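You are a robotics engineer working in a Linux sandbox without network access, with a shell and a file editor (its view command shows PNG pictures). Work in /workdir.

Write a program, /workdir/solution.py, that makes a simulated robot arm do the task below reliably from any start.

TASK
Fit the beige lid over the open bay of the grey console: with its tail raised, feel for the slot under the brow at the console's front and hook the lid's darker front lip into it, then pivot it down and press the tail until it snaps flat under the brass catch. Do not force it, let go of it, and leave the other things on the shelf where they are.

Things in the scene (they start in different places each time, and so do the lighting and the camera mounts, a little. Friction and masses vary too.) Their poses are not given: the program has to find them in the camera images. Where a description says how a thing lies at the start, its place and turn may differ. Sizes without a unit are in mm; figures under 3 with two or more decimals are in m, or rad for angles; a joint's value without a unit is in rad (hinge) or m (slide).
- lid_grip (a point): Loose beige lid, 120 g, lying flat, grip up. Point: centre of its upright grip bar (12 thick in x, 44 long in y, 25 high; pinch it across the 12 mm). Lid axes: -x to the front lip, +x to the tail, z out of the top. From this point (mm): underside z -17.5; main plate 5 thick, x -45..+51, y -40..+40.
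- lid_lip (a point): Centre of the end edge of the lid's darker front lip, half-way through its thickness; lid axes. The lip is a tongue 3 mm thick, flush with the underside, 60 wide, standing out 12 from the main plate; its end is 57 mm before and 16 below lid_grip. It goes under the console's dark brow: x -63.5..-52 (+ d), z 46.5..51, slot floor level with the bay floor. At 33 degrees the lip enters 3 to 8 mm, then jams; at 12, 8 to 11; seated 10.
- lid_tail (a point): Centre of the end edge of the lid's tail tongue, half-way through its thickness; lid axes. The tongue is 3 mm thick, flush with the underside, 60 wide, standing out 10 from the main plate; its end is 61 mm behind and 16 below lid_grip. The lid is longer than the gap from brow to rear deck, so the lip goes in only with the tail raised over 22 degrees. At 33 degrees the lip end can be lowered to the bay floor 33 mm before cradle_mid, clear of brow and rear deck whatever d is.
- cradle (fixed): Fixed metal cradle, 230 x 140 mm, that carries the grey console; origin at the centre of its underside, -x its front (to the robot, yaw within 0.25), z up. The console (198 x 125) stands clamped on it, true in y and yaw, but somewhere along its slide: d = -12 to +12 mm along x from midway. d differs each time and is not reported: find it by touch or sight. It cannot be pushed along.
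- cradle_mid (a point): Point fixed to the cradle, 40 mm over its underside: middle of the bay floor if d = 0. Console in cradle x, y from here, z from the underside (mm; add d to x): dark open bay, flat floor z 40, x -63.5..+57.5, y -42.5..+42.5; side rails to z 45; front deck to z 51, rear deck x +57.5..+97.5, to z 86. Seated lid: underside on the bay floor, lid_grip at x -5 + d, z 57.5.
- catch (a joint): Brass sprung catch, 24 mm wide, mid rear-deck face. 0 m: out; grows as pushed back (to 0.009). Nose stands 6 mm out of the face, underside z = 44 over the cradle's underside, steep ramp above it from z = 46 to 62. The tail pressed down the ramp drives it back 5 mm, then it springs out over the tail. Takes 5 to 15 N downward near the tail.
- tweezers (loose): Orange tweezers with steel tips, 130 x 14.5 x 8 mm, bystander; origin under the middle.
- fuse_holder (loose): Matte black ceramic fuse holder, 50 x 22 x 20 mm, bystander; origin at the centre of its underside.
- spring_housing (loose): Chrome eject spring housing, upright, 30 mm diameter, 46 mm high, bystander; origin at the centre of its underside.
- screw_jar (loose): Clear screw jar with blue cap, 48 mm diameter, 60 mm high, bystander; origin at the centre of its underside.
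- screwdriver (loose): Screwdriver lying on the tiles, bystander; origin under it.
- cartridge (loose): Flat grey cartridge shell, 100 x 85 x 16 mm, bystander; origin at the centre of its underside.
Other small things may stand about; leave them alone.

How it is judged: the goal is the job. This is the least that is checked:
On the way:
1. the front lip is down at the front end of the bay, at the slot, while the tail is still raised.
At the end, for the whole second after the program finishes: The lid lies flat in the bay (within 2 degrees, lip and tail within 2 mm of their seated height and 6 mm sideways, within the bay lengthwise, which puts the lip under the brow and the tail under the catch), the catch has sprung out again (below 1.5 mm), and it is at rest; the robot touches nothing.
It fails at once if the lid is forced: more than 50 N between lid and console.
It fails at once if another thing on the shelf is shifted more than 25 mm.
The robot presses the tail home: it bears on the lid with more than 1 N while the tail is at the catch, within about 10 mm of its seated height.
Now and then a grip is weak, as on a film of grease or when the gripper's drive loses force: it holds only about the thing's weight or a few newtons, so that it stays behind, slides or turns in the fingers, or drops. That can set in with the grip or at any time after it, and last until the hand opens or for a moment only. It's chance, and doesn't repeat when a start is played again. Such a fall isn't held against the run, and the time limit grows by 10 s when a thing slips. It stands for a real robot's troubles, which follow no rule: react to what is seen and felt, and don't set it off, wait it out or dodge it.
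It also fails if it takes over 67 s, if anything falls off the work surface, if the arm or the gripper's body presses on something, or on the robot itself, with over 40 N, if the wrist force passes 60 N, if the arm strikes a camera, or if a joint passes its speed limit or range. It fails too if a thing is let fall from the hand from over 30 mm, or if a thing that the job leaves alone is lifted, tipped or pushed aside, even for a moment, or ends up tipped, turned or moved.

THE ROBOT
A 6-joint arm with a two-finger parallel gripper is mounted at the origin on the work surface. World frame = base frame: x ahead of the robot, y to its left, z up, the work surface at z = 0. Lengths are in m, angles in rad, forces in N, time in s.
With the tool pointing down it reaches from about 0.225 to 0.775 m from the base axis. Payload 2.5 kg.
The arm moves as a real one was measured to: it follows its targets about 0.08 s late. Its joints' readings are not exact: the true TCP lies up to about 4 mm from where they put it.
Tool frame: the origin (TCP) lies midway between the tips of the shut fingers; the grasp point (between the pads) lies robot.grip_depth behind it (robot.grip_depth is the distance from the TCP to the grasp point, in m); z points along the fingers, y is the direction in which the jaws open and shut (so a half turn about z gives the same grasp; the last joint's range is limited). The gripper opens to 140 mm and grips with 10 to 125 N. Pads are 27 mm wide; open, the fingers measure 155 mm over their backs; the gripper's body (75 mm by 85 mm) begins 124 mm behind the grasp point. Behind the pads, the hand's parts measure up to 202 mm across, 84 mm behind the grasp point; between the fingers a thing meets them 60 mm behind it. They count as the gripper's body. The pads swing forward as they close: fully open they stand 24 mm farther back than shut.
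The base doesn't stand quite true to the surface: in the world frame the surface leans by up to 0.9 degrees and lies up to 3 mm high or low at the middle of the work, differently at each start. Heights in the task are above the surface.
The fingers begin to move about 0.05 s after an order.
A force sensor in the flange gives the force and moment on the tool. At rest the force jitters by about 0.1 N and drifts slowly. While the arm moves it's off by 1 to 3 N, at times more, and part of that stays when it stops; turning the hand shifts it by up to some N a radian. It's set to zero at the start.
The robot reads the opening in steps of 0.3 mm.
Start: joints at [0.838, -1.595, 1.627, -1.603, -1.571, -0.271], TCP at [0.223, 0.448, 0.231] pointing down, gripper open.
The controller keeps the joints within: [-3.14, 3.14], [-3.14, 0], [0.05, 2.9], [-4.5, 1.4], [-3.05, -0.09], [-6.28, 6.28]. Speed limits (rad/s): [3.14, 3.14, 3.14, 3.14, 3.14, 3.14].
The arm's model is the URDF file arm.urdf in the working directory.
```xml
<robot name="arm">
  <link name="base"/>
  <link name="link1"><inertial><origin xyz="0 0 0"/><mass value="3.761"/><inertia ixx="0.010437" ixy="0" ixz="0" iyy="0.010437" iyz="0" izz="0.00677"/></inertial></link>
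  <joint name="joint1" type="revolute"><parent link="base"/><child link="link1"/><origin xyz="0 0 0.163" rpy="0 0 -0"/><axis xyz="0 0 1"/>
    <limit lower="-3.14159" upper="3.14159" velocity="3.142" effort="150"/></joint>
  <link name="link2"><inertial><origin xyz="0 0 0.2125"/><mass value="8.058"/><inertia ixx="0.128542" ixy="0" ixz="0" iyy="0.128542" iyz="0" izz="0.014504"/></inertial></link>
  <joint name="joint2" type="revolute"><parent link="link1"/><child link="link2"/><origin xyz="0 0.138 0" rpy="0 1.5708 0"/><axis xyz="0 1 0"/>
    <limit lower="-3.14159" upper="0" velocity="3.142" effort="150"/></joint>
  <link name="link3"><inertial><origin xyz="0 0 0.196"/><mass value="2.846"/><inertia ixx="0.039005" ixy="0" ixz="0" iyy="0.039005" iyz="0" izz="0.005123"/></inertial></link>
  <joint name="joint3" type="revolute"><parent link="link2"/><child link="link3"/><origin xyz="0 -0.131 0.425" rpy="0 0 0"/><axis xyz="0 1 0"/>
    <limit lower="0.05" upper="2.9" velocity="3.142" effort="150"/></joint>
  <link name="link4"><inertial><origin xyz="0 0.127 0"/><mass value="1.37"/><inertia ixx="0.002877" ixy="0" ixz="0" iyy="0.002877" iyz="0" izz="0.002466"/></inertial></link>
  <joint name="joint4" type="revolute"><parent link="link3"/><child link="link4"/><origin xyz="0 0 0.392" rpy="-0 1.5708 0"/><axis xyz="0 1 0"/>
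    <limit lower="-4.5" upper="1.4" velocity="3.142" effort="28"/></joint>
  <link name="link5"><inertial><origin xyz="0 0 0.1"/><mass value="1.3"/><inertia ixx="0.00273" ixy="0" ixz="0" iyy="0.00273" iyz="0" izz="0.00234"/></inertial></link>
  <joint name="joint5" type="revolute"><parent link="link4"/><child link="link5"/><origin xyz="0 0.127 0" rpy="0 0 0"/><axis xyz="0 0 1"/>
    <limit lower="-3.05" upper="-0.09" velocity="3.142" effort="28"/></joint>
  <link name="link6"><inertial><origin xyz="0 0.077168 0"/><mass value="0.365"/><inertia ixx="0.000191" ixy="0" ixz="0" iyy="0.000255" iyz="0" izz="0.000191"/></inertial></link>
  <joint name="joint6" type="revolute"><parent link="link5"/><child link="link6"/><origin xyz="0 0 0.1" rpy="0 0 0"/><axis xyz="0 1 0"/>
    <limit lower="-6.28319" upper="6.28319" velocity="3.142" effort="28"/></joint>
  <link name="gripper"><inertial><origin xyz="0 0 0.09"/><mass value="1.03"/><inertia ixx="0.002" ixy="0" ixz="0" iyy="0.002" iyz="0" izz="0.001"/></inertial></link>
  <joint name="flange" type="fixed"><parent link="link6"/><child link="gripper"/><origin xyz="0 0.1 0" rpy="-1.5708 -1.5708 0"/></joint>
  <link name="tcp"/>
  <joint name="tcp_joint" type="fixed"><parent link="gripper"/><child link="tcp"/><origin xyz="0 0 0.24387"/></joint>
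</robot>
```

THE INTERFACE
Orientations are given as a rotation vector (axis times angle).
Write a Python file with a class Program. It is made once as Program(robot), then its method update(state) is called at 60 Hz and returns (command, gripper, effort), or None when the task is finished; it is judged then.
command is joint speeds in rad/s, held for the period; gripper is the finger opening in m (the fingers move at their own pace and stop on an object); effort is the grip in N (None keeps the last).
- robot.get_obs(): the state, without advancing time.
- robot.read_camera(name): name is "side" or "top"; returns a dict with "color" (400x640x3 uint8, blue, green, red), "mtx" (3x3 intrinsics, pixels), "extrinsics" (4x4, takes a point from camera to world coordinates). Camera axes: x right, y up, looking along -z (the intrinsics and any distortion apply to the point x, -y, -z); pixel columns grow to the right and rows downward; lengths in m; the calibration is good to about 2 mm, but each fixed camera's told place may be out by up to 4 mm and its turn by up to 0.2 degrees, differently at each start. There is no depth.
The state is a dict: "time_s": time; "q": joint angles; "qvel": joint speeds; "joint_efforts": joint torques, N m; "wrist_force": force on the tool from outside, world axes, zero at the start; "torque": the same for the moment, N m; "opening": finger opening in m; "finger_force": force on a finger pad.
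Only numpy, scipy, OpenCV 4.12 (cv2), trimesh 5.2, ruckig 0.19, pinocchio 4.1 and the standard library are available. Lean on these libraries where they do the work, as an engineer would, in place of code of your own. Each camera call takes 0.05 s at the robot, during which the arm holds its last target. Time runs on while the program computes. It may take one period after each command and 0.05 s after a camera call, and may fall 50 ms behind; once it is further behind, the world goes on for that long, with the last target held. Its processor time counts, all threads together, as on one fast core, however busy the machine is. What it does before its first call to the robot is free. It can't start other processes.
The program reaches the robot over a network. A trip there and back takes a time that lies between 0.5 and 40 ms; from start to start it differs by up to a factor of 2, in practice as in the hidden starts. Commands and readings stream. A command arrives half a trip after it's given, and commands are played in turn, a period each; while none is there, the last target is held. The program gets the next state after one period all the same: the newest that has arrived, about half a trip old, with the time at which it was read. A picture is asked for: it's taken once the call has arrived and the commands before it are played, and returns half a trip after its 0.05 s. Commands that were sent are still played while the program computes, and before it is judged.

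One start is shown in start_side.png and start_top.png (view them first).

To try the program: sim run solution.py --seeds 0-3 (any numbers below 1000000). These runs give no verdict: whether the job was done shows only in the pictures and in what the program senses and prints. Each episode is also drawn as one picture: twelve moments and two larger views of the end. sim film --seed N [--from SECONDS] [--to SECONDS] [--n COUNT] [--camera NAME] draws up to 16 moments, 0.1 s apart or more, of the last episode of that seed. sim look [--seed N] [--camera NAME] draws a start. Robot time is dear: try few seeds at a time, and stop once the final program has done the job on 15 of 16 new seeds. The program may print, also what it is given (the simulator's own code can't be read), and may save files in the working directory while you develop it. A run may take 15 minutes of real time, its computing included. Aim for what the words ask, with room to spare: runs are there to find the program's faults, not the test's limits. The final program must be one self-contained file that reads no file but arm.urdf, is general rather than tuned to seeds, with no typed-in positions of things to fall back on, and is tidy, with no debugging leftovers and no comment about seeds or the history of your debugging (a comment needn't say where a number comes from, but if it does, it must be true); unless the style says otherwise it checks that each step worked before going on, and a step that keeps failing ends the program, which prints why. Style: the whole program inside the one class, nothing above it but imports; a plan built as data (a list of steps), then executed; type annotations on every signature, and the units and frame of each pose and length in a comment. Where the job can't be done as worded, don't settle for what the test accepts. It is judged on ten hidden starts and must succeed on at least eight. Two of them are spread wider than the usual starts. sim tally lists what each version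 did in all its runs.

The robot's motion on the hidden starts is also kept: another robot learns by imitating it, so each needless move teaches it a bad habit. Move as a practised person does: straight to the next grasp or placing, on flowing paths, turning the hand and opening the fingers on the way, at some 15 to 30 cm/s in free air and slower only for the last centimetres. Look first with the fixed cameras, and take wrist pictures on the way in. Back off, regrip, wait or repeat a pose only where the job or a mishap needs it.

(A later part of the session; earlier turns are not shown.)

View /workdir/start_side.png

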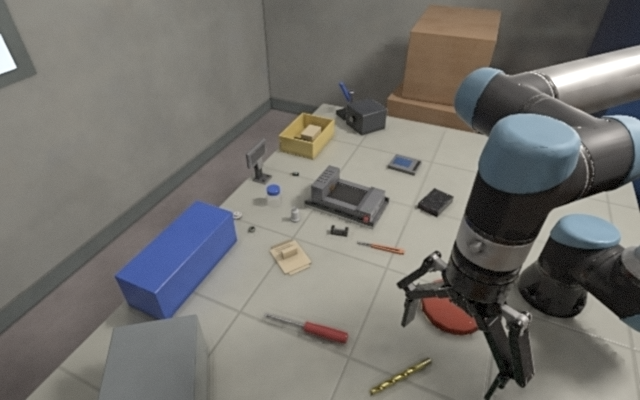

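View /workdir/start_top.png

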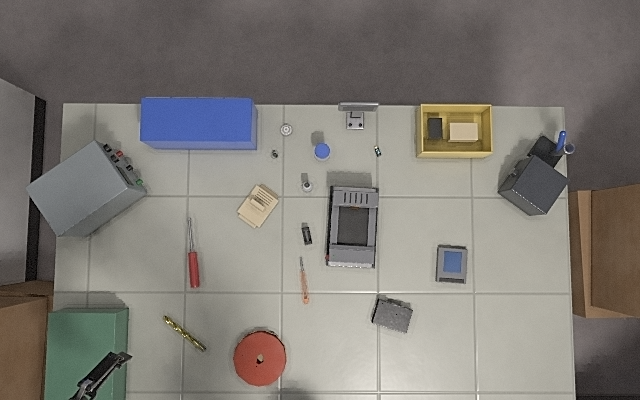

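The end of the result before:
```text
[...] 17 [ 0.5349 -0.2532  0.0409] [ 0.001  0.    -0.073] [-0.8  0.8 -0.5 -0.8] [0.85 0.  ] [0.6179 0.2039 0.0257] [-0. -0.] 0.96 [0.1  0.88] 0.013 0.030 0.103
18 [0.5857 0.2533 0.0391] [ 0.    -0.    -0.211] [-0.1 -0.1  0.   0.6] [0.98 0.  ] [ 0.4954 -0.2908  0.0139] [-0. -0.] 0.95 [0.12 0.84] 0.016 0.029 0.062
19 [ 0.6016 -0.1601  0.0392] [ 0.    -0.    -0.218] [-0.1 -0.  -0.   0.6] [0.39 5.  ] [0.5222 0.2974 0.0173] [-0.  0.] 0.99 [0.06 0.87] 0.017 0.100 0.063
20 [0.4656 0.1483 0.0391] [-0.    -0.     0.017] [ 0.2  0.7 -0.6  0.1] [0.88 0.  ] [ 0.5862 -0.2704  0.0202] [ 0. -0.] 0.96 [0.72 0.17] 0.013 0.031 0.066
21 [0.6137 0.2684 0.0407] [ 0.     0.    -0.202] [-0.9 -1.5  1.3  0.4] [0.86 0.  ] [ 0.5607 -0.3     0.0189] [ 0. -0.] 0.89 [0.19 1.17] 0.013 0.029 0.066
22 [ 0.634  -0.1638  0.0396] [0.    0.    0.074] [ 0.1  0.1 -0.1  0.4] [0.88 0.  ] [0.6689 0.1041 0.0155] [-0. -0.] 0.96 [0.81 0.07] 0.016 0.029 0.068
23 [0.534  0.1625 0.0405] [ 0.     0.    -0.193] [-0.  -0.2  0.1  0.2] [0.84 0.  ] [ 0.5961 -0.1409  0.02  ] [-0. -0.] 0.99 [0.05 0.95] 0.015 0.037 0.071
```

```bash
cd /workdir; mkdir -p log; cat > devtail.py <<'E'

import pickle, os, time as _t
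_Base = Program
class Rec:
    def __init__(s, r, o): s.r, s.o = r, o
    def get_obs(s): return s.r.get_obs()
    def read_camera(s, n):
        d = s.r.read_camera(n); s.o.shots.append((n, s.o.step, d, s.o.joints.copy())); return d
class Program(_Base):
    def __init__(s, robot):
        s.shots, s.rows, s.step, s.notes = [], [], '', []
        super().__init__(Rec(robot, s))
    def update(s, st):
        out = super().update(st)
        if not s.rows or s.rows[-1]['step'] != s.step or out is None:
            s.notes.append('%s@%.1f' % (s.step, st['time_s']))
        s.rows.append(dict(st, step=s.step, qc=s.joints.copy(), zero=s.zero, bay=s.bay, hand=s.hand))
        if out is None:
            print(' '.join(s.notes))
            name = 'log/%d_%d.pkl' % (_t.time(), os.getpid()); print(name)
            pickle.dump(dict(rows=s.rows, shots=s.shots, **{k: getattr(s, k, None) for k in ('console', 'shifts', 'seen', 'score', 'expected')}), open(name, 'wb'))
        return out
    def _fit_held_lid(s, views, expected):
        r = super()._fit_held_lid(views, expected)
        d = np.linalg.inv(expected) @ r[0]
        print('held', (d[:3, 3] * 1e3).round(1), np.degrees(pin.log3(d[:3, :3])).round(1), round(r[1], 2))
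        return r
E
cat > plot.py <<'E'
import sys,pickle
from t1 import *
def plot(f,start='_land',W=1500):
    L=pickle.load(open(f,'rb')); R=L['rows']; i0=[i for i,r in enumerate(R) if r['step']==start][0]; R=R[i0:]
    t=np.array([r['time_s'] for r in R])
    def lip(r,q):
        M=np.linalg.inv(r['bay'])@p._tcp(r[q])@np.linalg.inv(r['hand']); return np.r_[p._apply(M,p.LIP)*1e3,np.degrees(np.arcsin(M[2,0]))]
    m=np.array([lip(r,'q') for r in R]); c=np.array([lip(r,'qc') for r in R])
    F=np.array([(r['wrist_force']-r['zero'])@r['bay'][:3,:3] for r in R]); M=np.array([(r['torque']-R[0]['torque'])@r['bay'][:3,:3] for r in R])
    P=[('F xyz',F,None),('M',M,None),('lip x meas/cmd',np.c_[m[:,0],c[:,0]],(-70,-40)),('lip z',np.c_[m[:,2],c[:,2]],(-6,6)),('tilt',np.c_[m[:,3],c[:,3]],None),('open, ff/10',np.array([[r['opening']*1e3,r['finger_force']/10] for r in R]),(0,20))]
    out=[]
    for n,Y,lim in P:
        H=260 if n[0]=='F' else 160; im=np.full((H,W,3),255,np.uint8); lo,hi=lim or (Y.min(),Y.max())
        X=((t-t[0])/(t[-1]-t[0])*(W-60)+55).astype(int)
        st=[s for s in(.05,.1,.2,.5,1,2,5,10,20,50) if (hi-lo)/s<9][0]
        for g in np.arange(np.ceil(lo/st)*st,hi,st):
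            y=int(H-5-(g-lo)/(hi-lo)*(H-10)); cv2.line(im,(50,y),(W,y),(220,220,220)); cv2.putText(im,'%.3g'%round(g,3),(2,y+4),0,.4,0)
        for i in range(1,len(R)):
            if R[i]['step']!=R[i-1]['step']: cv2.line(im,(X[i],0),(X[i],H),(150,150,150)); cv2.putText(im,R[i]['step']+' %.1f'%t[i],(X[i],H-4),0,.35,0)
        for y,col in zip(Y.T,[(0,0,255),(0,160,0),(255,0,0)]): cv2.polylines(im,[np.c_[X,H-5-(np.clip(y,lo,hi)-lo)/(hi-lo)*(H-10)].astype(np.int32)],False,col,1,16)
        cv2.putText(im,n,(60,14),0,.5,0); im[-1]=0; out.append(im)
    return np.vstack(out)
if __name__=='__main__':
    fs=sys.argv[2:]; cv2.imwrite('pics/p.png',np.hstack([plot(f,sys.argv[1],1900//len(fs)) for f in fs]))
E
cat solution.py devtail.py > dev.py; sim run dev.py --seeds 0; python3 plot.py _reach $(ls log/*|tail -1); ls pics
```

View /workdir/pics/p.png

```text
seed 0: ran (15.81 s)
  peaks (forces smoothed over 0.04 s; joint_speed as a share of its limit): {'wrist_N': 21.19, 'joint_speed': 0.41}
  printed:
    held [ 3.  -3.1 -4.5] [ 0.3 -0.  -0. ] 0.61
    _look@0.0 _reach@0.1 _grasp@3.4 _carry@4.1 _sight@6.8 _land@6.9 _hook@8.5 _pivot@9.7 _press@12.7 _let_go@13.4 _let_go@14.5
    log/1799215574_3365.pkl
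seed 0 drawn, picture: /workdir/pics/film_25_0.png
1 run
all_side.png
all_top.png
avg.png
con.png
film_25_0.png
lid.png
o.png
o2.png
p.png
r.png
s.png
```

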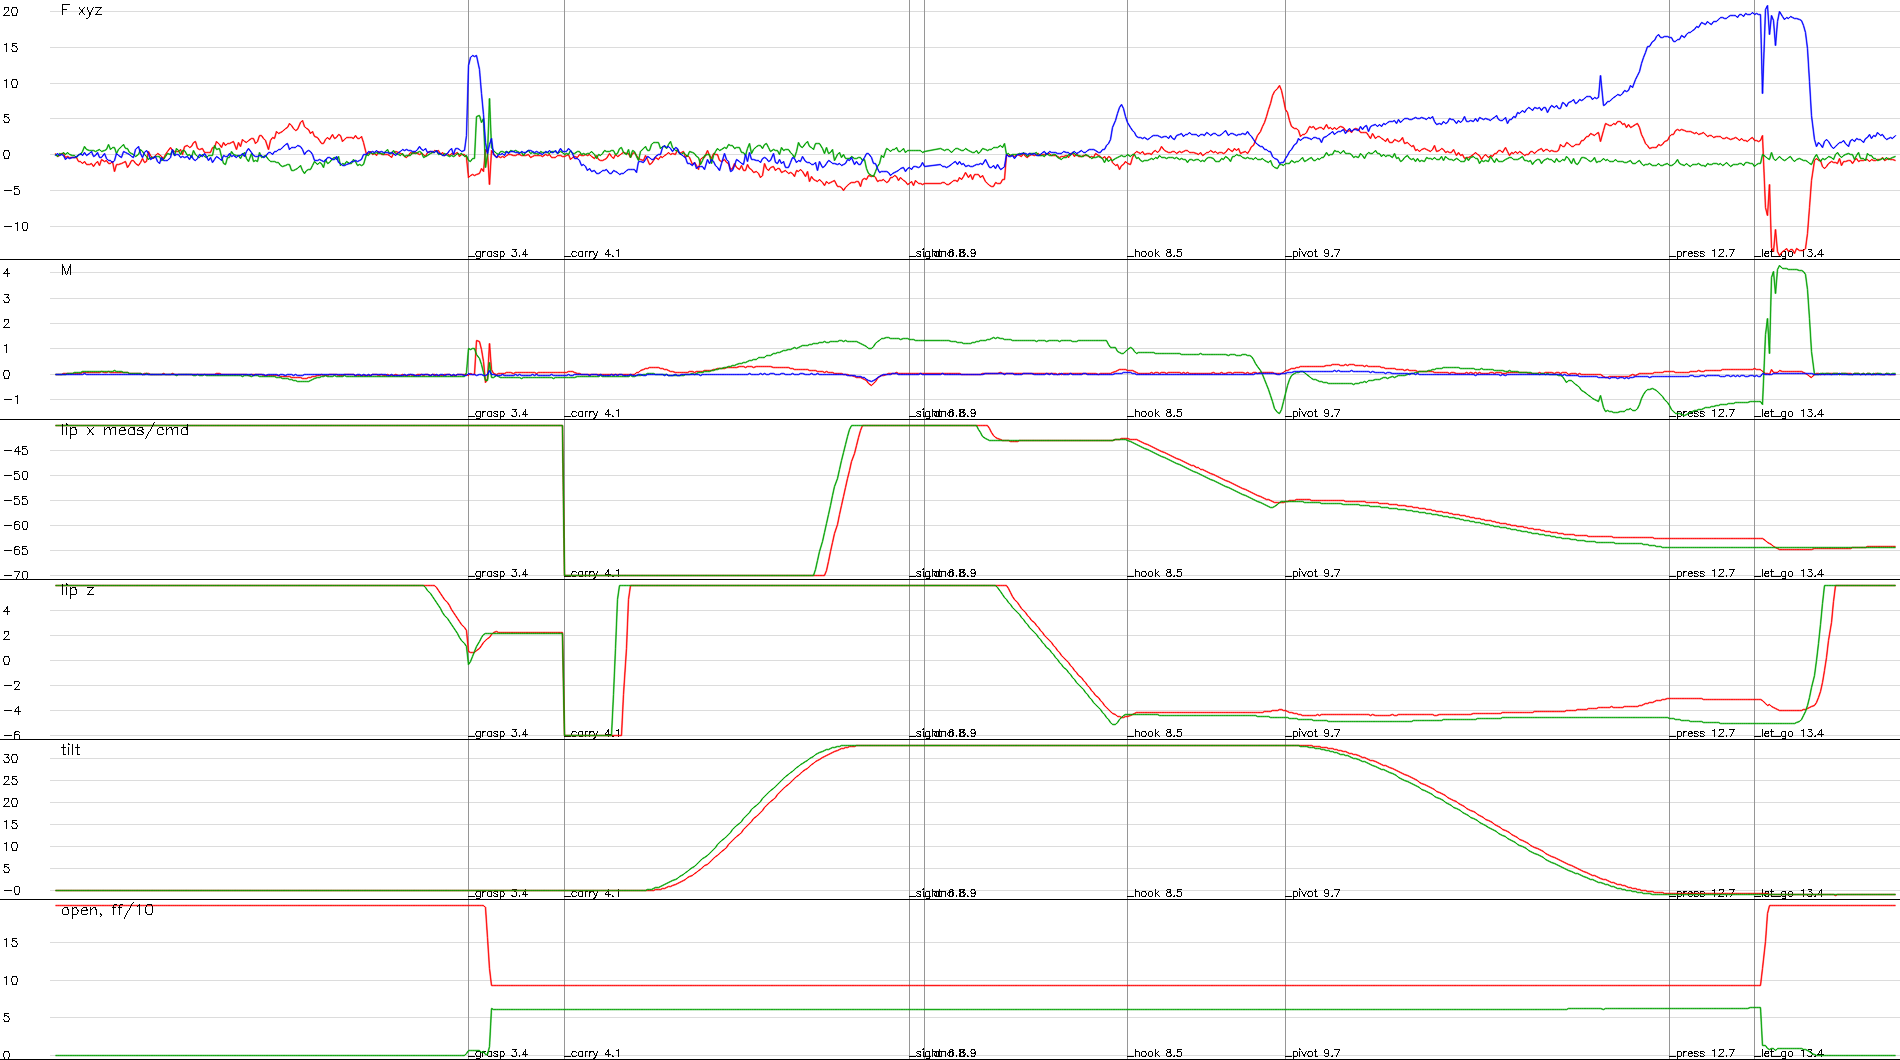

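View /workdir/pics/film_25_0.png

```bash
cd /workdir; cat > t3.py <<'E'
from t1 import *
import sys
rows=[]
for f in sys.argv[1:]:
    L=pickle.load(open(f,'rb')); sh=[s for s in L['shots'] if s[1]=='_sight'][:2]
    vs=[p._view(s[2],k) for s,k in zip(sh,L['shifts'])]
    pose,sc=p._fit_held_lid(vs,L['expected'])
    row=[]
    for s,v,e,m in zip(sh,vs,*p.dbg):
        row.append(over(s[2],v,pose,e,m[2],6,40))
        row.append(over({'color':cv2.cvtColor(np.clip(v['yellow']*800+40,0,255).astype(np.uint8),8)},v,pose,e,m[2],6,40))
    rows.append(np.hstack(row))
cv2.imwrite('pics/o.png',np.vstack(rows))
E
python3 t3.py $(ls log/*|tail -1)
```

View /workdir/pics/o.png

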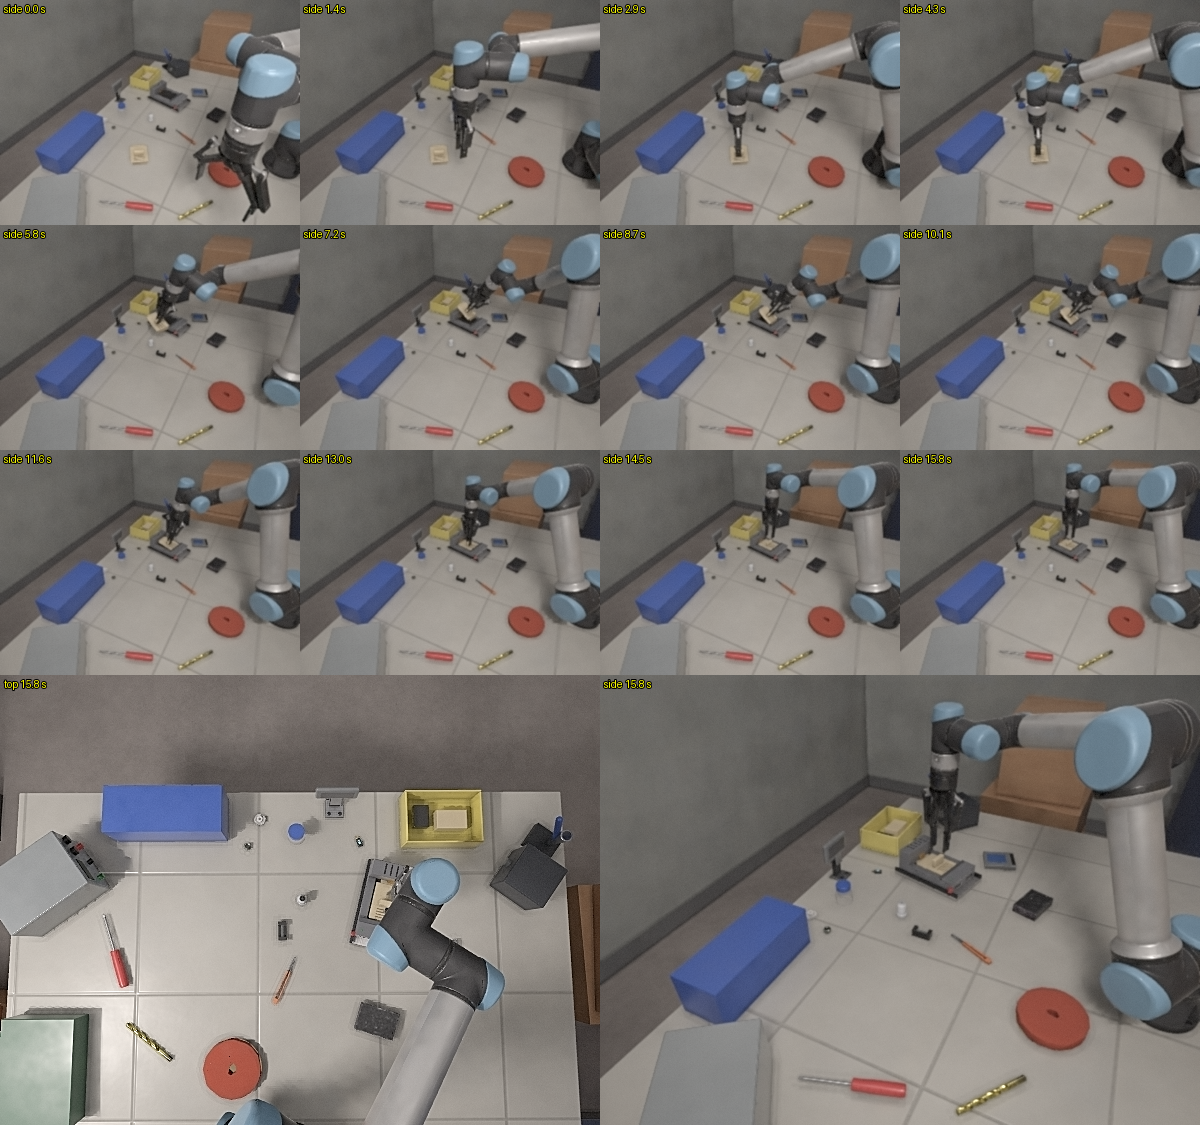

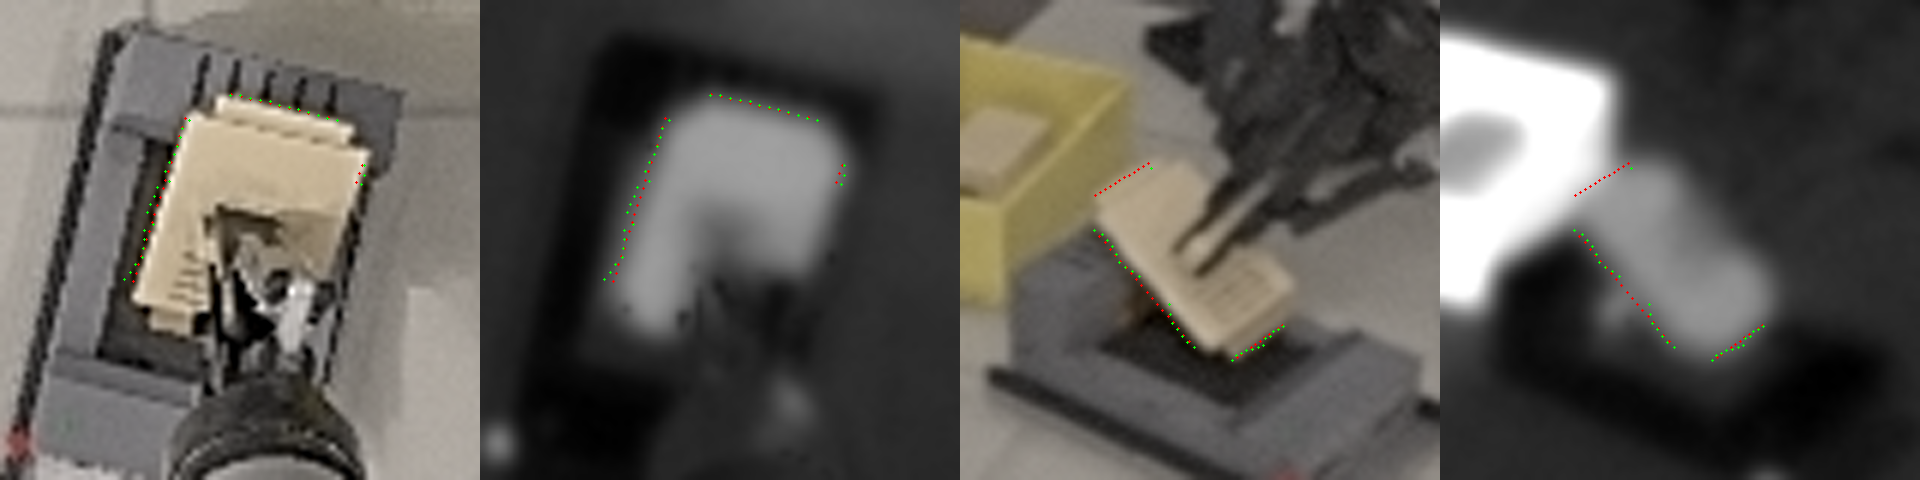

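```bash
cd /workdir; python3 - <<'E'
s=open('solution.py').read()
a=s.index("    def __init__(self, robot"); b=s.index("    # ---------------------------------------------------------------- motion")
s=s[:a]+'''    def __init__(self, robot: Any) -> None:
        cv2.setNumThreads(1)
        self.robot = robot
        self.model = pin.buildModelFromUrdf("arm.urdf")
        self.data = self.model.createData()
        self.tcp_frame = self.model.getFrameId("tcp")
        self.state = robot.get_obs()
        self.joints = np.array(self.state["q"], float)  # rad, the joint target that the commands add up to
        self.speeds = np.zeros(6)  # rad/s, last command
        self.opening = float(self.state["opening"])  # m, commanded
        self.zero = np.zeros(3)  # N, world axes: the force reading that counts as no contact
        self.console: Optional[np.ndarray] = None  # pose, as the cameras see it
        self.shifts = np.zeros((2, 2))  # pixels, per camera: makes the two agree on the console
        self.offset = np.zeros(3)  # m, world axes: where the arm's readings put a point, less where the cameras do
        self.bay = np.eye(4)  # console pose as the arm's readings put it
        self.lid = np.eye(4)  # pose of the loose lid, as the cameras see it
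        self.free_spot: Optional[np.ndarray] = None  # lid pose at the start: a clear place to put it down
        self.hand = np.eye(4)  # TCP pose in the lid frame while the lid is held
        self.lip = np.zeros(3)  # m, console frame: commanded place of the held lid's lip
        self.tilt = 0.0  # rad, commanded rise of its tail
        self.floor = 0.0  # m, console z at which the lip felt the bay floor

        self.pick = [self._reach, self._grasp]
        self.fit = [self._sight, self._land, self._hook, self._pivot, self._press, self._let_go, self._inspect]
        self.plan = [self._look, *self.pick, self._carry, *self.fit]
        self.commands = self._execute()

    def update(self, state: dict) -> Optional[tuple]:
        self.state = state
        return next(self.commands, None)

    # ---------------------------------------------------------------- plan

    def _execute(self) -> Motion:
        """Runs the plan step by step. A failed step replaces the rest of the plan by a recovery."""
        failures: Counter = Counter()
        while self.plan:
            step = self.plan.pop(0)
            name = step.__name__.strip("_")
            self.step = step.__name__
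            try:
                yield from step()
            except self.StepFailed as failure:
                failures[name] += 1
                print(f"{self.state['time_s']:.1f} s: step '{name}' failed: {failure}")
                yield from self._brake()
                if failures[name] >= self.TRIES:
                    print(f"Giving up: step '{name}' keeps failing.")
                    return
                self.plan = self._recovery(step, isinstance(failure, self.GripFailed))
        print("The lid is seated.")

    def _recovery(self, failed: Callable, bad_grip: bool) -> list:
        """The steps that finish the job after a failure."""
        afresh = [self._look, *self.pick, self._carry, *self.fit]
        holding = self.opening == 0 and self.state["opening"] > self.BAR_READING[0]
        if failed in (self._land, self._centre, self._hook, self._pivot, self._press) and not bad_grip:
            return [self._back_out, self._sight, self._land, self._centre, *self.fit[2:]]
        if failed in (self._carry, self._sight, self._land) and holding and bad_grip:
            return [self._put_down, self._let_go, self._look_below, *afresh[1:]]
        if failed in (self._grasp, self._carry):
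            return [self._let_go, self._look_below, *afresh[1:]]
        return [self._stand_clear, *afresh]

    def _require(self, holds: bool, otherwise: str) -> None:
        if not holds:
            raise self.StepFailed(otherwise)

    def _require_grip(self) -> None:
        if not self.BAR_READING[0] < self.state["opening"] < self.BAR_READING[1]:
            raise self.GripFailed("the bar is not between the fingers")
        if self.state["finger_force"] < 0.25 * self.GRIP_FORCE:
            raise self.GripFailed("the fingers have lost their force")

    def _require_free_carry(self) -> None:
        self._require_grip()
        self._require(np.linalg.norm(self._force()) < self.FORCE_LIMIT, "the lid is caught on something")

    def _require_gentle(self) -> None:
        self._require(np.linalg.norm(self._force()) < self.FORCE_LIMIT, "the hand meets too much resistance")

    # ---------------------------------------------------------------- steps

    def _look(self) -> Motion:
        """Finds the console and the lid. A lid that has fallen into its slot only needs pressing home."""
        yield from self._hold(self.PERIOD)
        views = self._take_views()
        if self.console is None:
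            self.console, self.shifts = self._find_console(views)
            views = [{**view, "shift": shift} for view, shift in zip(views, self.shifts)]
        self.lid = self._find_lid(views)
        if self.free_spot is None:
            self.free_spot = self.lid
        if self._is_hooked(np.linalg.inv(self.console) @ self.lid):
            self.plan = [self._push_tail, self._let_go, self._inspect]

    def _reach(self) -> Motion:
        """Flies to the bar with the fingers either side of it, and goes on until their tips feel the plate."""
        start, lid = self._tcp(self.joints), self._moved(self.lid, self.offset)
        grips = [self._pose([0, 0, self.PLATE_TOP], np.pi * np.array([1, side, 0]) / np.sqrt(2)) for side in (1, -1)]
        self.hand = grips[np.argmin([abs(self._turn(start, lid @ grip)) for grip in grips])]
        goal, up = lid @ self.hand, lid[:3, 2]
        self.opening = self.OPENING
        yield from self._approach(goal, up, 0.010)
        yield from self._feel(-up, 0.024, 0.018)
        self.offset = self.offset + up * (up @ (self._tcp(self.state["q"])[:3, 3] - goal[:3, 3]))

    def _grasp(self) -> Motion:
        """Eases the fingertips off the plate and pinches the bar, giving way if the lid cannot slide to the middle."""
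        lid = self._moved(self.lid, self.offset)
        self.hand = self._moved(self.hand, [0, 0, 0.002])
        yield from self._glide(lid @ self.hand, 0.12)
        for _ in range(round(3.0 / self.PERIOD)):
            push = (self.state["wrist_force"] - self.zero) @ lid[:3, 0]
            if abs(push) > 6.0:
                lid = self._moved(lid, np.sign(push) * 0.008 * self.PERIOD * lid[:3, 0])
            else:
                self.opening = max(0.0, self.opening - 0.08 * self.PERIOD)
            yield self._command(lid @ self.hand)
            if self.opening == 0:
                break
        yield from self._hold(0.12)
        self._require_grip()
        self.bay = self._moved(self.console, self.offset)
        inside = np.linalg.inv(self.bay) @ lid
        self.lip, self.tilt = self._apply(inside, self.LIP), float(np.arcsin(inside[2, 0]))
        if np.all(np.abs(self.lip - [self.BROW, 0, 0]) < [0.02, 0.03, 0.008]) and inside[0, 0] > 0.7:
            self.plan = [self._back_out, *self.fit]

    def _carry(self) -> Motion:
        """Lifts the lid and brings it over the bay, turning it and raising its tail on the way."""
        self.lip, self.tilt = self.HOVER.copy(), self.TILT
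        start, goal = self._tcp(self.joints), self._hand_at(self.lip, self.tilt)
        height = max(self.CARRY_HEIGHT + self.hand[2, 3], start[2, 3] + 0.06)
        yield from self._travel([[*start[:2, 3], height], [*goal[:2, 3], height]], goal, (0.15, 0.92),
                                check=self._require_free_carry)

    def _sight(self) -> Motion:
        """Sees the held lid against the console, which cancels the errors of cameras, arm and grip alike."""
        yield from self._hold(0.12)
        views = self._take_views()
        self._require_grip()
        held = self._tcp(self.joints) @ np.linalg.inv(self.hand)
        expected = self._moved(held, -self.offset)
        seen, score = self._fit_held_lid(views, expected)
        self.seen, self.score, self.expected = seen, score, expected
        slip = np.linalg.inv(expected) @ seen
        if score < 0.4 or slip[2, 3] < -0.012 or abs(slip[2, 1]) > 0.09:
            raise self.GripFailed("the lid has slid or turned in the fingers")
        self.bay = self._moved(self.console, held[:3, 3] - seen[:3, 3])

    def _land(self) -> Motion:
        """Lowers the lip onto the bay floor, just short of the brow."""
        up = self.bay[:3, 2]
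        goal = self._hand_at([self.LANDING, 0, 0.004], self.tilt)
        yield from self._travel([goal[:3, 3] + 0.008 * up], goal, end_speed=0.012, check=self._require_free_carry)
        yield from self._feel(-up, 0.011, 0.012)
        self.lip = self._lip_at(self.state["q"])
        self.floor = self.lip[2]
        yield from self._glide(self._hand_at(self.lip, self.tilt), 0.07)
        self._require_grip()

    def _hook(self) -> Motion:
        """Slides the lip along the floor until it jams in the slot under the brow."""
        while self._force()[0] < 6.5:
            self._require_grip()
            self._require(self.lip[0] > self.BROW - 0.016, "the slot was not felt")
            self.lip += self.PERIOD * np.array([-0.014, 0, self.GIVE * (self._force()[2] - 2.5)])
            yield self._command(self._hand_at(self.lip, self.tilt))
        self.lip[0] = self._lip_at(self.state["q"])[0]
        yield from self._glide(self._hand_at(self.lip, self.tilt), 0.07)
        self._require(self.lip[0] < self.BROW + 0.001, "the lip stopped short of the slot")

    def _pivot(self) -> Motion:
        """Turns the lid down about its lip, feeding the lip on into the slot, until the tail is past the catch."""
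        for share in self._ease(np.linspace(0, 1, round(2.2 / self.PERIOD))):
            tilt = self.TILT + share * (self.PRESS_TILT - self.TILT)
            force = self._force()
            bearing = 4.0 if tilt > self.RAMP_TILT else np.clip(force[2], 4.0, self.PRESS_FORCE)
            error = force - [3.0, np.clip(force[1], -3.0, 3.0), bearing]
            self.lip += self.PERIOD * self.GIVE * np.array([2, 1, 1]) * error
            if tilt > self.RAMP_TILT:
                self.lip[0] -= 0.0055 * (self.tilt - tilt) / (self.TILT - self.RAMP_TILT)
            self.tilt = tilt
            yield self._command(self._hand_at(self.lip, self.tilt))
            self._require_grip()
            self._require_gentle()

    def _press(self) -> Motion:
        """Bears down on the tail harder than the catch resists, and checks that it has reached the floor."""
        for tick in range(round(1.5 / self.PERIOD)):
            self.lip[2] += self.PERIOD * 1.5 * self.GIVE * (self._force()[2] - self.PRESS_FORCE - 1.0)
            yield self._command(self._hand_at(self.lip, self.tilt))
            self._require_grip()
            self._require_gentle()
            if tick > 10 and self._force()[2] > self.PRESS_FORCE - 2.0:
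                break
        lid = np.linalg.inv(self.bay) @ self._tcp(self.state["q"]) @ np.linalg.inv(self.hand)
        height = self._apply(lid, self.TAIL)[2] - self.floor
        self.height = height
        yield from self._glide(self._tcp(self.state["q"]), 0.12)
        self._require(height < 0.002, f"the tail stands {1000 * height:.1f} mm above the floor")

    def _let_go(self) -> Motion:
        """Opens the fingers and draws them back off the bar."""
        self.opening = self.OPENING
        yield from self._hold(0.15)
        start = self._tcp(self.joints)
        yield from self._travel([], self._moved(start, -0.07 * start[:3, 2]))

    def _inspect(self) -> Motion:
        """Checks in the pictures that the lid has stayed down in the bay."""
        yield from self._hold(self.PERIOD)
        seated = self._moved(self.console, self.console[:3, :3] @ self.SEAT)
        views = self._take_views()
        edges = [self._lid_edges(self._eye_in(view, seated), self.BAR_BOXES) for view in views]
        pose, _, score = self._fit(views, "yellow", edges, seated, [0.003, 0.002, 0.005, 0.03, 0.1, 0.02], 0.0, (5, 3, 1.5))
        d = np.linalg.inv(seated) @ pose
        print("inspect", (d[:3, 3] * 1e3).round(1), np.degrees(pin.log3(d[:3, :3])).round(1), round(score, 2), "h %.1f" % (1e3 * self.height))

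    # ---------------------------------------------------------------- recovery steps

    def _stand_clear(self) -> Motion:
        """Lets go and draws the hand up and towards the base, out of both cameras' sight of the work."""
        self.opening = self.OPENING
        yield from self._hold(0.15)
        start = self._tcp(self.joints)
        heading = np.arctan2(start[1, 3], start[0, 3])
        goal = self._pose([0.32 * np.cos(heading), 0.32 * np.sin(heading), 0.22], [np.pi, 0, 0])
        goal[:3, :3] = pin.exp3(np.array([0, 0, self._turn(goal, start)])) @ goal[:3, :3]
        yield from self._travel([start[:3, 3] - np.clip(0.2 - start[2, 3], 0.01, 0.13) * start[:3, 2]], goal, (0.2, 1.0))
        yield from self._hold(0.1)

    def _look_below(self) -> Motion:
        """Checks from where the hand is that the lid still lies where it was gripped."""
        yield from self._hold(0.1)
        views = self._take_views()
        edges = [self._lid_edges(self._eye_in(view, self.lid), self.BAR_BOXES) for view in views]
        pose, _, score = self._fit(views, "yellow", edges, self.lid, [0.01, 0.01, 0.001, 0.01, 0.01, 0.2], 0.3, (5, 3, 1.5))
        change = np.linalg.inv(self.lid) @ pose
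        self._require(score > 0.35 and np.linalg.norm(change[:3, 3]) < 0.009 and abs(change[1, 0]) < 0.15, "the lid has moved")
        self.lid = pose

    def _put_down(self) -> Motion:
        """Sets a badly held lid down where it lay at the start, to grip it anew."""
        self.lid = self.free_spot
        yield from self._approach(self._moved(self.lid, self.offset) @ self.hand, self.lid[:3, 2], 0.025)
        yield from self._feel(-self.lid[:3, 2], 0.035, 0.02)

    def _back_out(self) -> Motion:
        """Raises the tail, drawing the lip out of the slot as it goes, and lifts the lid clear of the bay."""
        start = self._tcp(self.joints) @ np.linalg.inv(self.hand)
        first = self.tilt
        self.lip = self._lip_at(self.joints)
        for share in self._ease(np.linspace(0, 1, round(3.0 * max(self.TILT - first, 0.0) / self.PERIOD))):
            tilt = first + share * (self.TILT - first)
            force = self._force()
            self.lip += self.PERIOD * 2 * self.GIVE * (force - np.clip(force, -3.0, 3.0))
            self.lip[0] += 0.02 * (tilt - self.tilt) * (tilt > self.RAMP_TILT)
            self.tilt = tilt
            start[:3, :3] = start[:3, :3]
            yield self._command(self._hand_at(self.lip, self.tilt))
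            self._require_free_carry()
        clear = self._hand_at([self.HOVER[0], self.lip[1], self.lip[2] + 0.002], self.TILT)
        self.lip, self.tilt = self.HOVER.copy(), self.TILT
        yield from self._travel([clear[:3, 3]], self._hand_at(self.lip, self.tilt), check=self._require_free_carry)

    def _centre(self) -> Motion:
        """Finds the middle of the bay by touching a side rail with the edge of the lip."""
        yield from self._glide(self._hand_at(self.lip + [0, 0, 0.0015], self.tilt), 0.2)
        yield from self._hold(0.1)
        yield from self._feel(self.bay[:3, 1], 0.022, 0.015)
        middle = self._lip_at(self.state["q"])[1] - self.LIP_PLAY
        self.bay = self._moved(self.bay, middle * self.bay[:3, 1])
        yield from self._glide(self._hand_at(self.lip, self.tilt), 0.6)

    def _push_tail(self) -> Motion:
        """Presses a hooked lid home with the shut fingertips on the plate near its tail."""
        yield from self._hold(0.1)

    def _is_hooked(self, lid: np.ndarray) -> bool:
        """Whether a lid (pose in the console frame) lies between the rails with its lip under the brow."""
        return False

'''+s[b:]
s=s.replace("from typing","from collections import Counter\nfrom typing").replace("from scipy.spatial.transform import Rotation\n","")
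s=s.replace('''    PERIOD = 1 / 60  # s
''','''    class GripFailed(StepFailed):
        """The lid is lost or no longer held firmly."""

    PERIOD = 1 / 60  # s
    TRIES = 4  # failures of one step that end the program
''')
s=s.replace('''    BROW = -0.052''','''    TAIL = np.array([0.061, 0.0, -0.0175])  # m, lid frame: lower edge of the tail's end
    SEAT = np.array([-0.005, 0.0, 0.0175])  # m, console frame: lid_grip of the seated lid
    LIP_PLAY = 0.0125  # m, from the side of a centred lip to the rail
    BROW = -0.052''')
s=s.replace('''    HOVER = ''','''    RAMP_TILT = np.radians(12)  # rad, below this the tail is at the catch's ramp
    PRESS_TILT = np.radians(-1.5)  # rad, a little past flat so that the load goes to the tail
    HOVER = ''')
s=s.replace('''    GRIP_FORCE = 60.0  # N
''','''    BAR_READING = (0.006, 0.017)  # m, range of the opening read with the bar pinched
    GRIP_FORCE = 60.0  # N
    TOUCH_FORCE = 4.0  # N, counts as contact
    PRESS_FORCE = 20.0  # N, more than the stiffest catch takes
    FORCE_LIMIT = 30.0  # N, a step is broken off beyond this
    GIVE = 0.0004  # m/s per N with which the hand yields to a force error
''')
s=s.replace('''        self.joints = self.joints + speeds * self.PERIOD
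        return speeds, self.opening, self.GRIP_FORCE
''','''        return self._send(speeds)

    def _send(self, speeds: np.ndarray) -> tuple:
        """The command for these joint speeds (rad/s), booked to the joint target."""
        self.speeds = speeds
        self.joints = self.joints + speeds * self.PERIOD
        return speeds, self.opening, self.GRIP_FORCE

    def _brake(self) -> Motion:
        """Brings the arm to rest from whatever it was doing."""
        speeds = self.speeds
        for share in np.linspace(1, 0, int(np.abs(speeds).max() / (6.0 * self.PERIOD)) + 2)[1:]:
            yield self._send(share * speeds)
''')
s=s.replace("yield np.zeros(6), self.opening, self.GRIP_FORCE","yield self._send(np.zeros(6))")
a=s.index("    def _feel("); b=s.index("    # ---------------------------------------------------------------- vision")
s=s[:a]+'''    def _approach(self, goal: np.ndarray, up: np.ndarray, margin: float) -> Motion:
        """Travels over the things in the way and comes down along `up` (world) to `margin` (m) short of a TCP pose."""
        start = self._tcp(self.joints)[:3, 3]
        via = [goal[:3, 3] + 0.13 * up]
        if np.linalg.norm(np.cross(start - goal[:3, 3], up)) < 0.03:
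            via = [goal[:3, 3] + up * (margin + up @ (start - goal[:3, 3])) / 2]
        elif start[2] < via[0][2]:
            via.insert(0, [*start[:2], via[0][2]])
        self.zero = np.array(self.state["wrist_force"])
        yield from self._travel(via, self._moved(goal, margin * up), (0.0, 0.85), 0.018, self._require_gentle)

    def _feel(self, direction: np.ndarray, reach: float, speed: float) -> Motion:
        """Creeps along a world direction at `speed` (m/s) until it touches something, for at most `reach` (m)."""
        start = self._tcp(self.joints)
        self.zero = np.array(self.state["wrist_force"])
        for along in np.arange(0, reach, speed * self.PERIOD) + speed * self.PERIOD:
            yield self._command(self._moved(start, along * direction))
            if (self.zero - self.state["wrist_force"]) @ direction > self.TOUCH_FORCE:
                return
        raise self.StepFailed("nothing was felt where a surface should be")

'''+s[b:]
a=s.index("    HAND_BOXES"); b=s.index("    SEARCH_AREA")
s=s[:a]+'''    HAND_BOXES = np.array([[-18, 18, -15, 15, -12, 55], [-40, 40, -19, 19, 55, 85],
                           [-66, 66, -20, 20, 85, 140], [-45, 45, -42, 42, 130, 400]]) / 1000  # lid frame, holding it
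'''+s[b:]
a=s.index("        pose, _, score = self._fit(views, \"yellow\", edges, expected")
s=s[:a]+'''        rough = self._fit(views, "yellow", edges, expected, [0.01, 0.01, 0.01, 0.02, 0, 0], 0.0, (6, 4))[0]
        pose, _, score = self._fit(views, "light", edges, rough, [0.005, 0.005, 0.005, 0.05, 0.004, 0.004], 0.0, (3, 2, 1.5))
        return pose, score
'''
s=s.replace("z = -16.5 if side","z = -15.5 if side").replace("z = -17 if side","z = -16 if side")
open('solution.py','w').write(s)
E
python3 t3.py $(ls log/*|tail -1); cp pics/o.png pics/o0.png
cat > devprobe.py <<'E'
_B2 = Program
class Program(_B2):
    def _hook(s):
        yield from s._glide(s._hand_at(s.lip + [0, 0, 0.002], s.tilt), 0.2)
        ys = []
        for sg in (1, -1):
            yield from s._glide(s._hand_at(s.lip + [0, sg * 0.007, 0.002], s.tilt), 0.5)
            yield from s._hold(0.1)
            yield from s._feel(sg * s.bay[:3, 1], 0.02, 0.01)
            ys.append(s._lip_at(s.state['q'])[1] * 1e3)
        print('rails', np.round(ys, 1), 'centre %.1f floor %.1f' % (np.mean(ys), s.floor * 1e3))
        yield from s._glide(s._hand_at(s.lip, s.tilt), 0.6)
        yield from super()._hook()
        print('jam %.1f' % (s.lip[0] * 1e3))
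E
cat solution.py devtail.py devprobe.py > dev.py; sim run dev.py --seeds 1-6; python3 t3.py $(ls log/*|tail -4)
```

View /workdir/pics/o.png

```text
seed 1: ran (26.12 s)
  peaks (forces smoothed over 0.04 s; joint_speed as a share of its limit): {'wrist_N': 19.83, 'joint_speed': 0.55}
  printed:
    5.2 s: step 'carry' failed: the fingers have lost their force
    7.0 s: step 'look_below' failed: the lid has moved
    held [-0.9  4.1 -0.8] [-1.8  0.   0. ] 0.98
    rails [ 14. -12.] centre 1.0 floor -1.6
    jam -56.1
    inspect [ 7.  -1.4 -0.8] [-0.5 -0.2  0.4] 0.51 h -1.2
    The lid is seated.
    _look@0.0 _reach@0.0 _grasp@4.4 _carry@5.1 _put_down@5.2 _let_go@5.9 _look_below@6.9 _stand_clear@7.1 _look@9.5 _reach@9.5 _grasp@12.5 _carry@13.2 _sight@15.3 _land@15.4 _hook@16.7 _pivot@21.2 _press@23.4 _let_go@23.7 _inspect@24.7 _inspect@24.7
    log/1799215878_4143.pkl
seed 2: ran (17.89 s)
  peaks (forces smoothed over 0.04 s; joint_speed as a share of its limit): {'wrist_N': 23.52, 'joint_speed': 0.47}
  printed:
    held [ 4.  -6.4 -3.7] [-0.3  0.   0. ] 0.76
    rails [ 13.8 -12.2] centre 0.8 floor -2.1
    jam -57.0
    inspect [ 8.1 -0.3  1.5] [ 0.4  2.1 -0.1] 0.54 h -0.5
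    The lid is seated.
    _look@0.0 _reach@0.0 _grasp@3.4 _carry@4.2 _sight@7.0 _land@7.1 _hook@8.4 _pivot@13.0 _press@15.2 _let_go@15.5 _inspect@16.5 _inspect@16.5
    log/1799215833_4141.pkl
seed 3: ran (17.98 s)
  peaks (forces smoothed over 0.04 s; joint_speed as a share of its limit): {'wrist_N': 26.29, 'joint_speed': 0.37}
  printed:
    held [ 1.3 -0.5 -2. ] [-2.2  0.   0. ] 0.8
    rails [ 14.3 -11.8] centre 1.3 floor -3.1
    jam -56.7
    inspect [ 8.3 -1.   0.7] [-0.2 -1.4 -0.3] 0.48 h -0.6
    The lid is seated.
    _look@0.0 _reach@0.0 _grasp@3.8 _carry@4.5 _sight@7.0 _land@7.1 _hook@8.5 _pivot@13.1 _press@15.3 _let_go@15.6 _inspect@16.6 _inspect@16.6
    log/1799215835_4142.pkl
seed 4: ran (17.97 s)
  peaks (forces smoothed over 0.04 s; joint_speed as a share of its limit): {'wrist_N': 22.56, 'joint_speed': 0.42}
  printed:
    held [ 0.3 -0.4 -1.7] [ 0.1 -0.   0. ] 0.99
    rails [ 13.9 -12.1] centre 0.9 floor -1.9
    jam -57.3
    inspect [ 8.6 -0.9 -0.4] [-1.5 -2.5  0.8] 0.45 h -0.9
    The lid is seated.
    _look@0.0 _reach@0.0 _grasp@4.2 _carry@4.9 _sight@7.0 _land@7.2 _hook@8.4 _pivot@13.0 _press@15.2 _let_go@15.6 _inspect@16.5 _inspect@16.6
    log/1799215838_4145.pkl
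seed 5: ran (18.37 s)
  peaks (forces smoothed over 0.04 s; joint_speed as a share of its limit): {'wrist_N': 26.24, 'joint_speed': 0.68}
  printed:
    held [ 0.9  1.4 -3.8] [-0.3 -0.   0. ] 0.95
    rails [ 13.6 -12.2] centre 0.7 floor -1.0
    jam -57.7
    inspect [ 9.2 -1.3 -0.5] [-1.4 -1.   0.5] 0.5 h -0.8
    The lid is seated.
    _look@0.0 _reach@0.0 _grasp@4.5 _carry@5.2 _sight@7.5 _land@7.7 _hook@8.8 _pivot@13.4 _press@15.6 _let_go@16.0 _inspect@16.9 _inspect@17.0
    log/1799215881_5024.pkl
seed 6: ran (18.15 s)
  peaks (forces smoothed over 0.04 s; joint_speed as a share of its limit): {'wrist_N': 22.19, 'joint_speed': 0.56}
  printed:
    held [ 1.1 -2.4 -3.2] [-1.4 -0.   0. ] 0.83
    rails [ 14.  -12.1] centre 0.9 floor -1.7
    jam -56.7
    inspect [ 7.2 -1.4 -1.1] [-1.6 -1.8  0.6] 0.49 h -1.1
    The lid is seated.
    _look@0.0 _reach@0.0 _grasp@3.9 _carry@4.6 _sight@7.3 _land@7.4 _hook@8.6 _pivot@13.2 _press@15.4 _let_go@15.7 _inspect@16.7 _inspect@16.7
    log/1799215884_5113.pkl
seed 1 drawn, picture: /workdir/pics/film_31_1.png
seed 2 drawn, picture: /workdir/pics/film_31_2.png
seed 3 drawn, picture: /workdir/pics/film_31_3.png
seed 4 drawn, picture: /workdir/pics/film_31_4.png
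seed 5 drawn, picture: /workdir/pics/film_31_5.png
seed 6 drawn, picture: /workdir/pics/film_31_6.png
6 run
```

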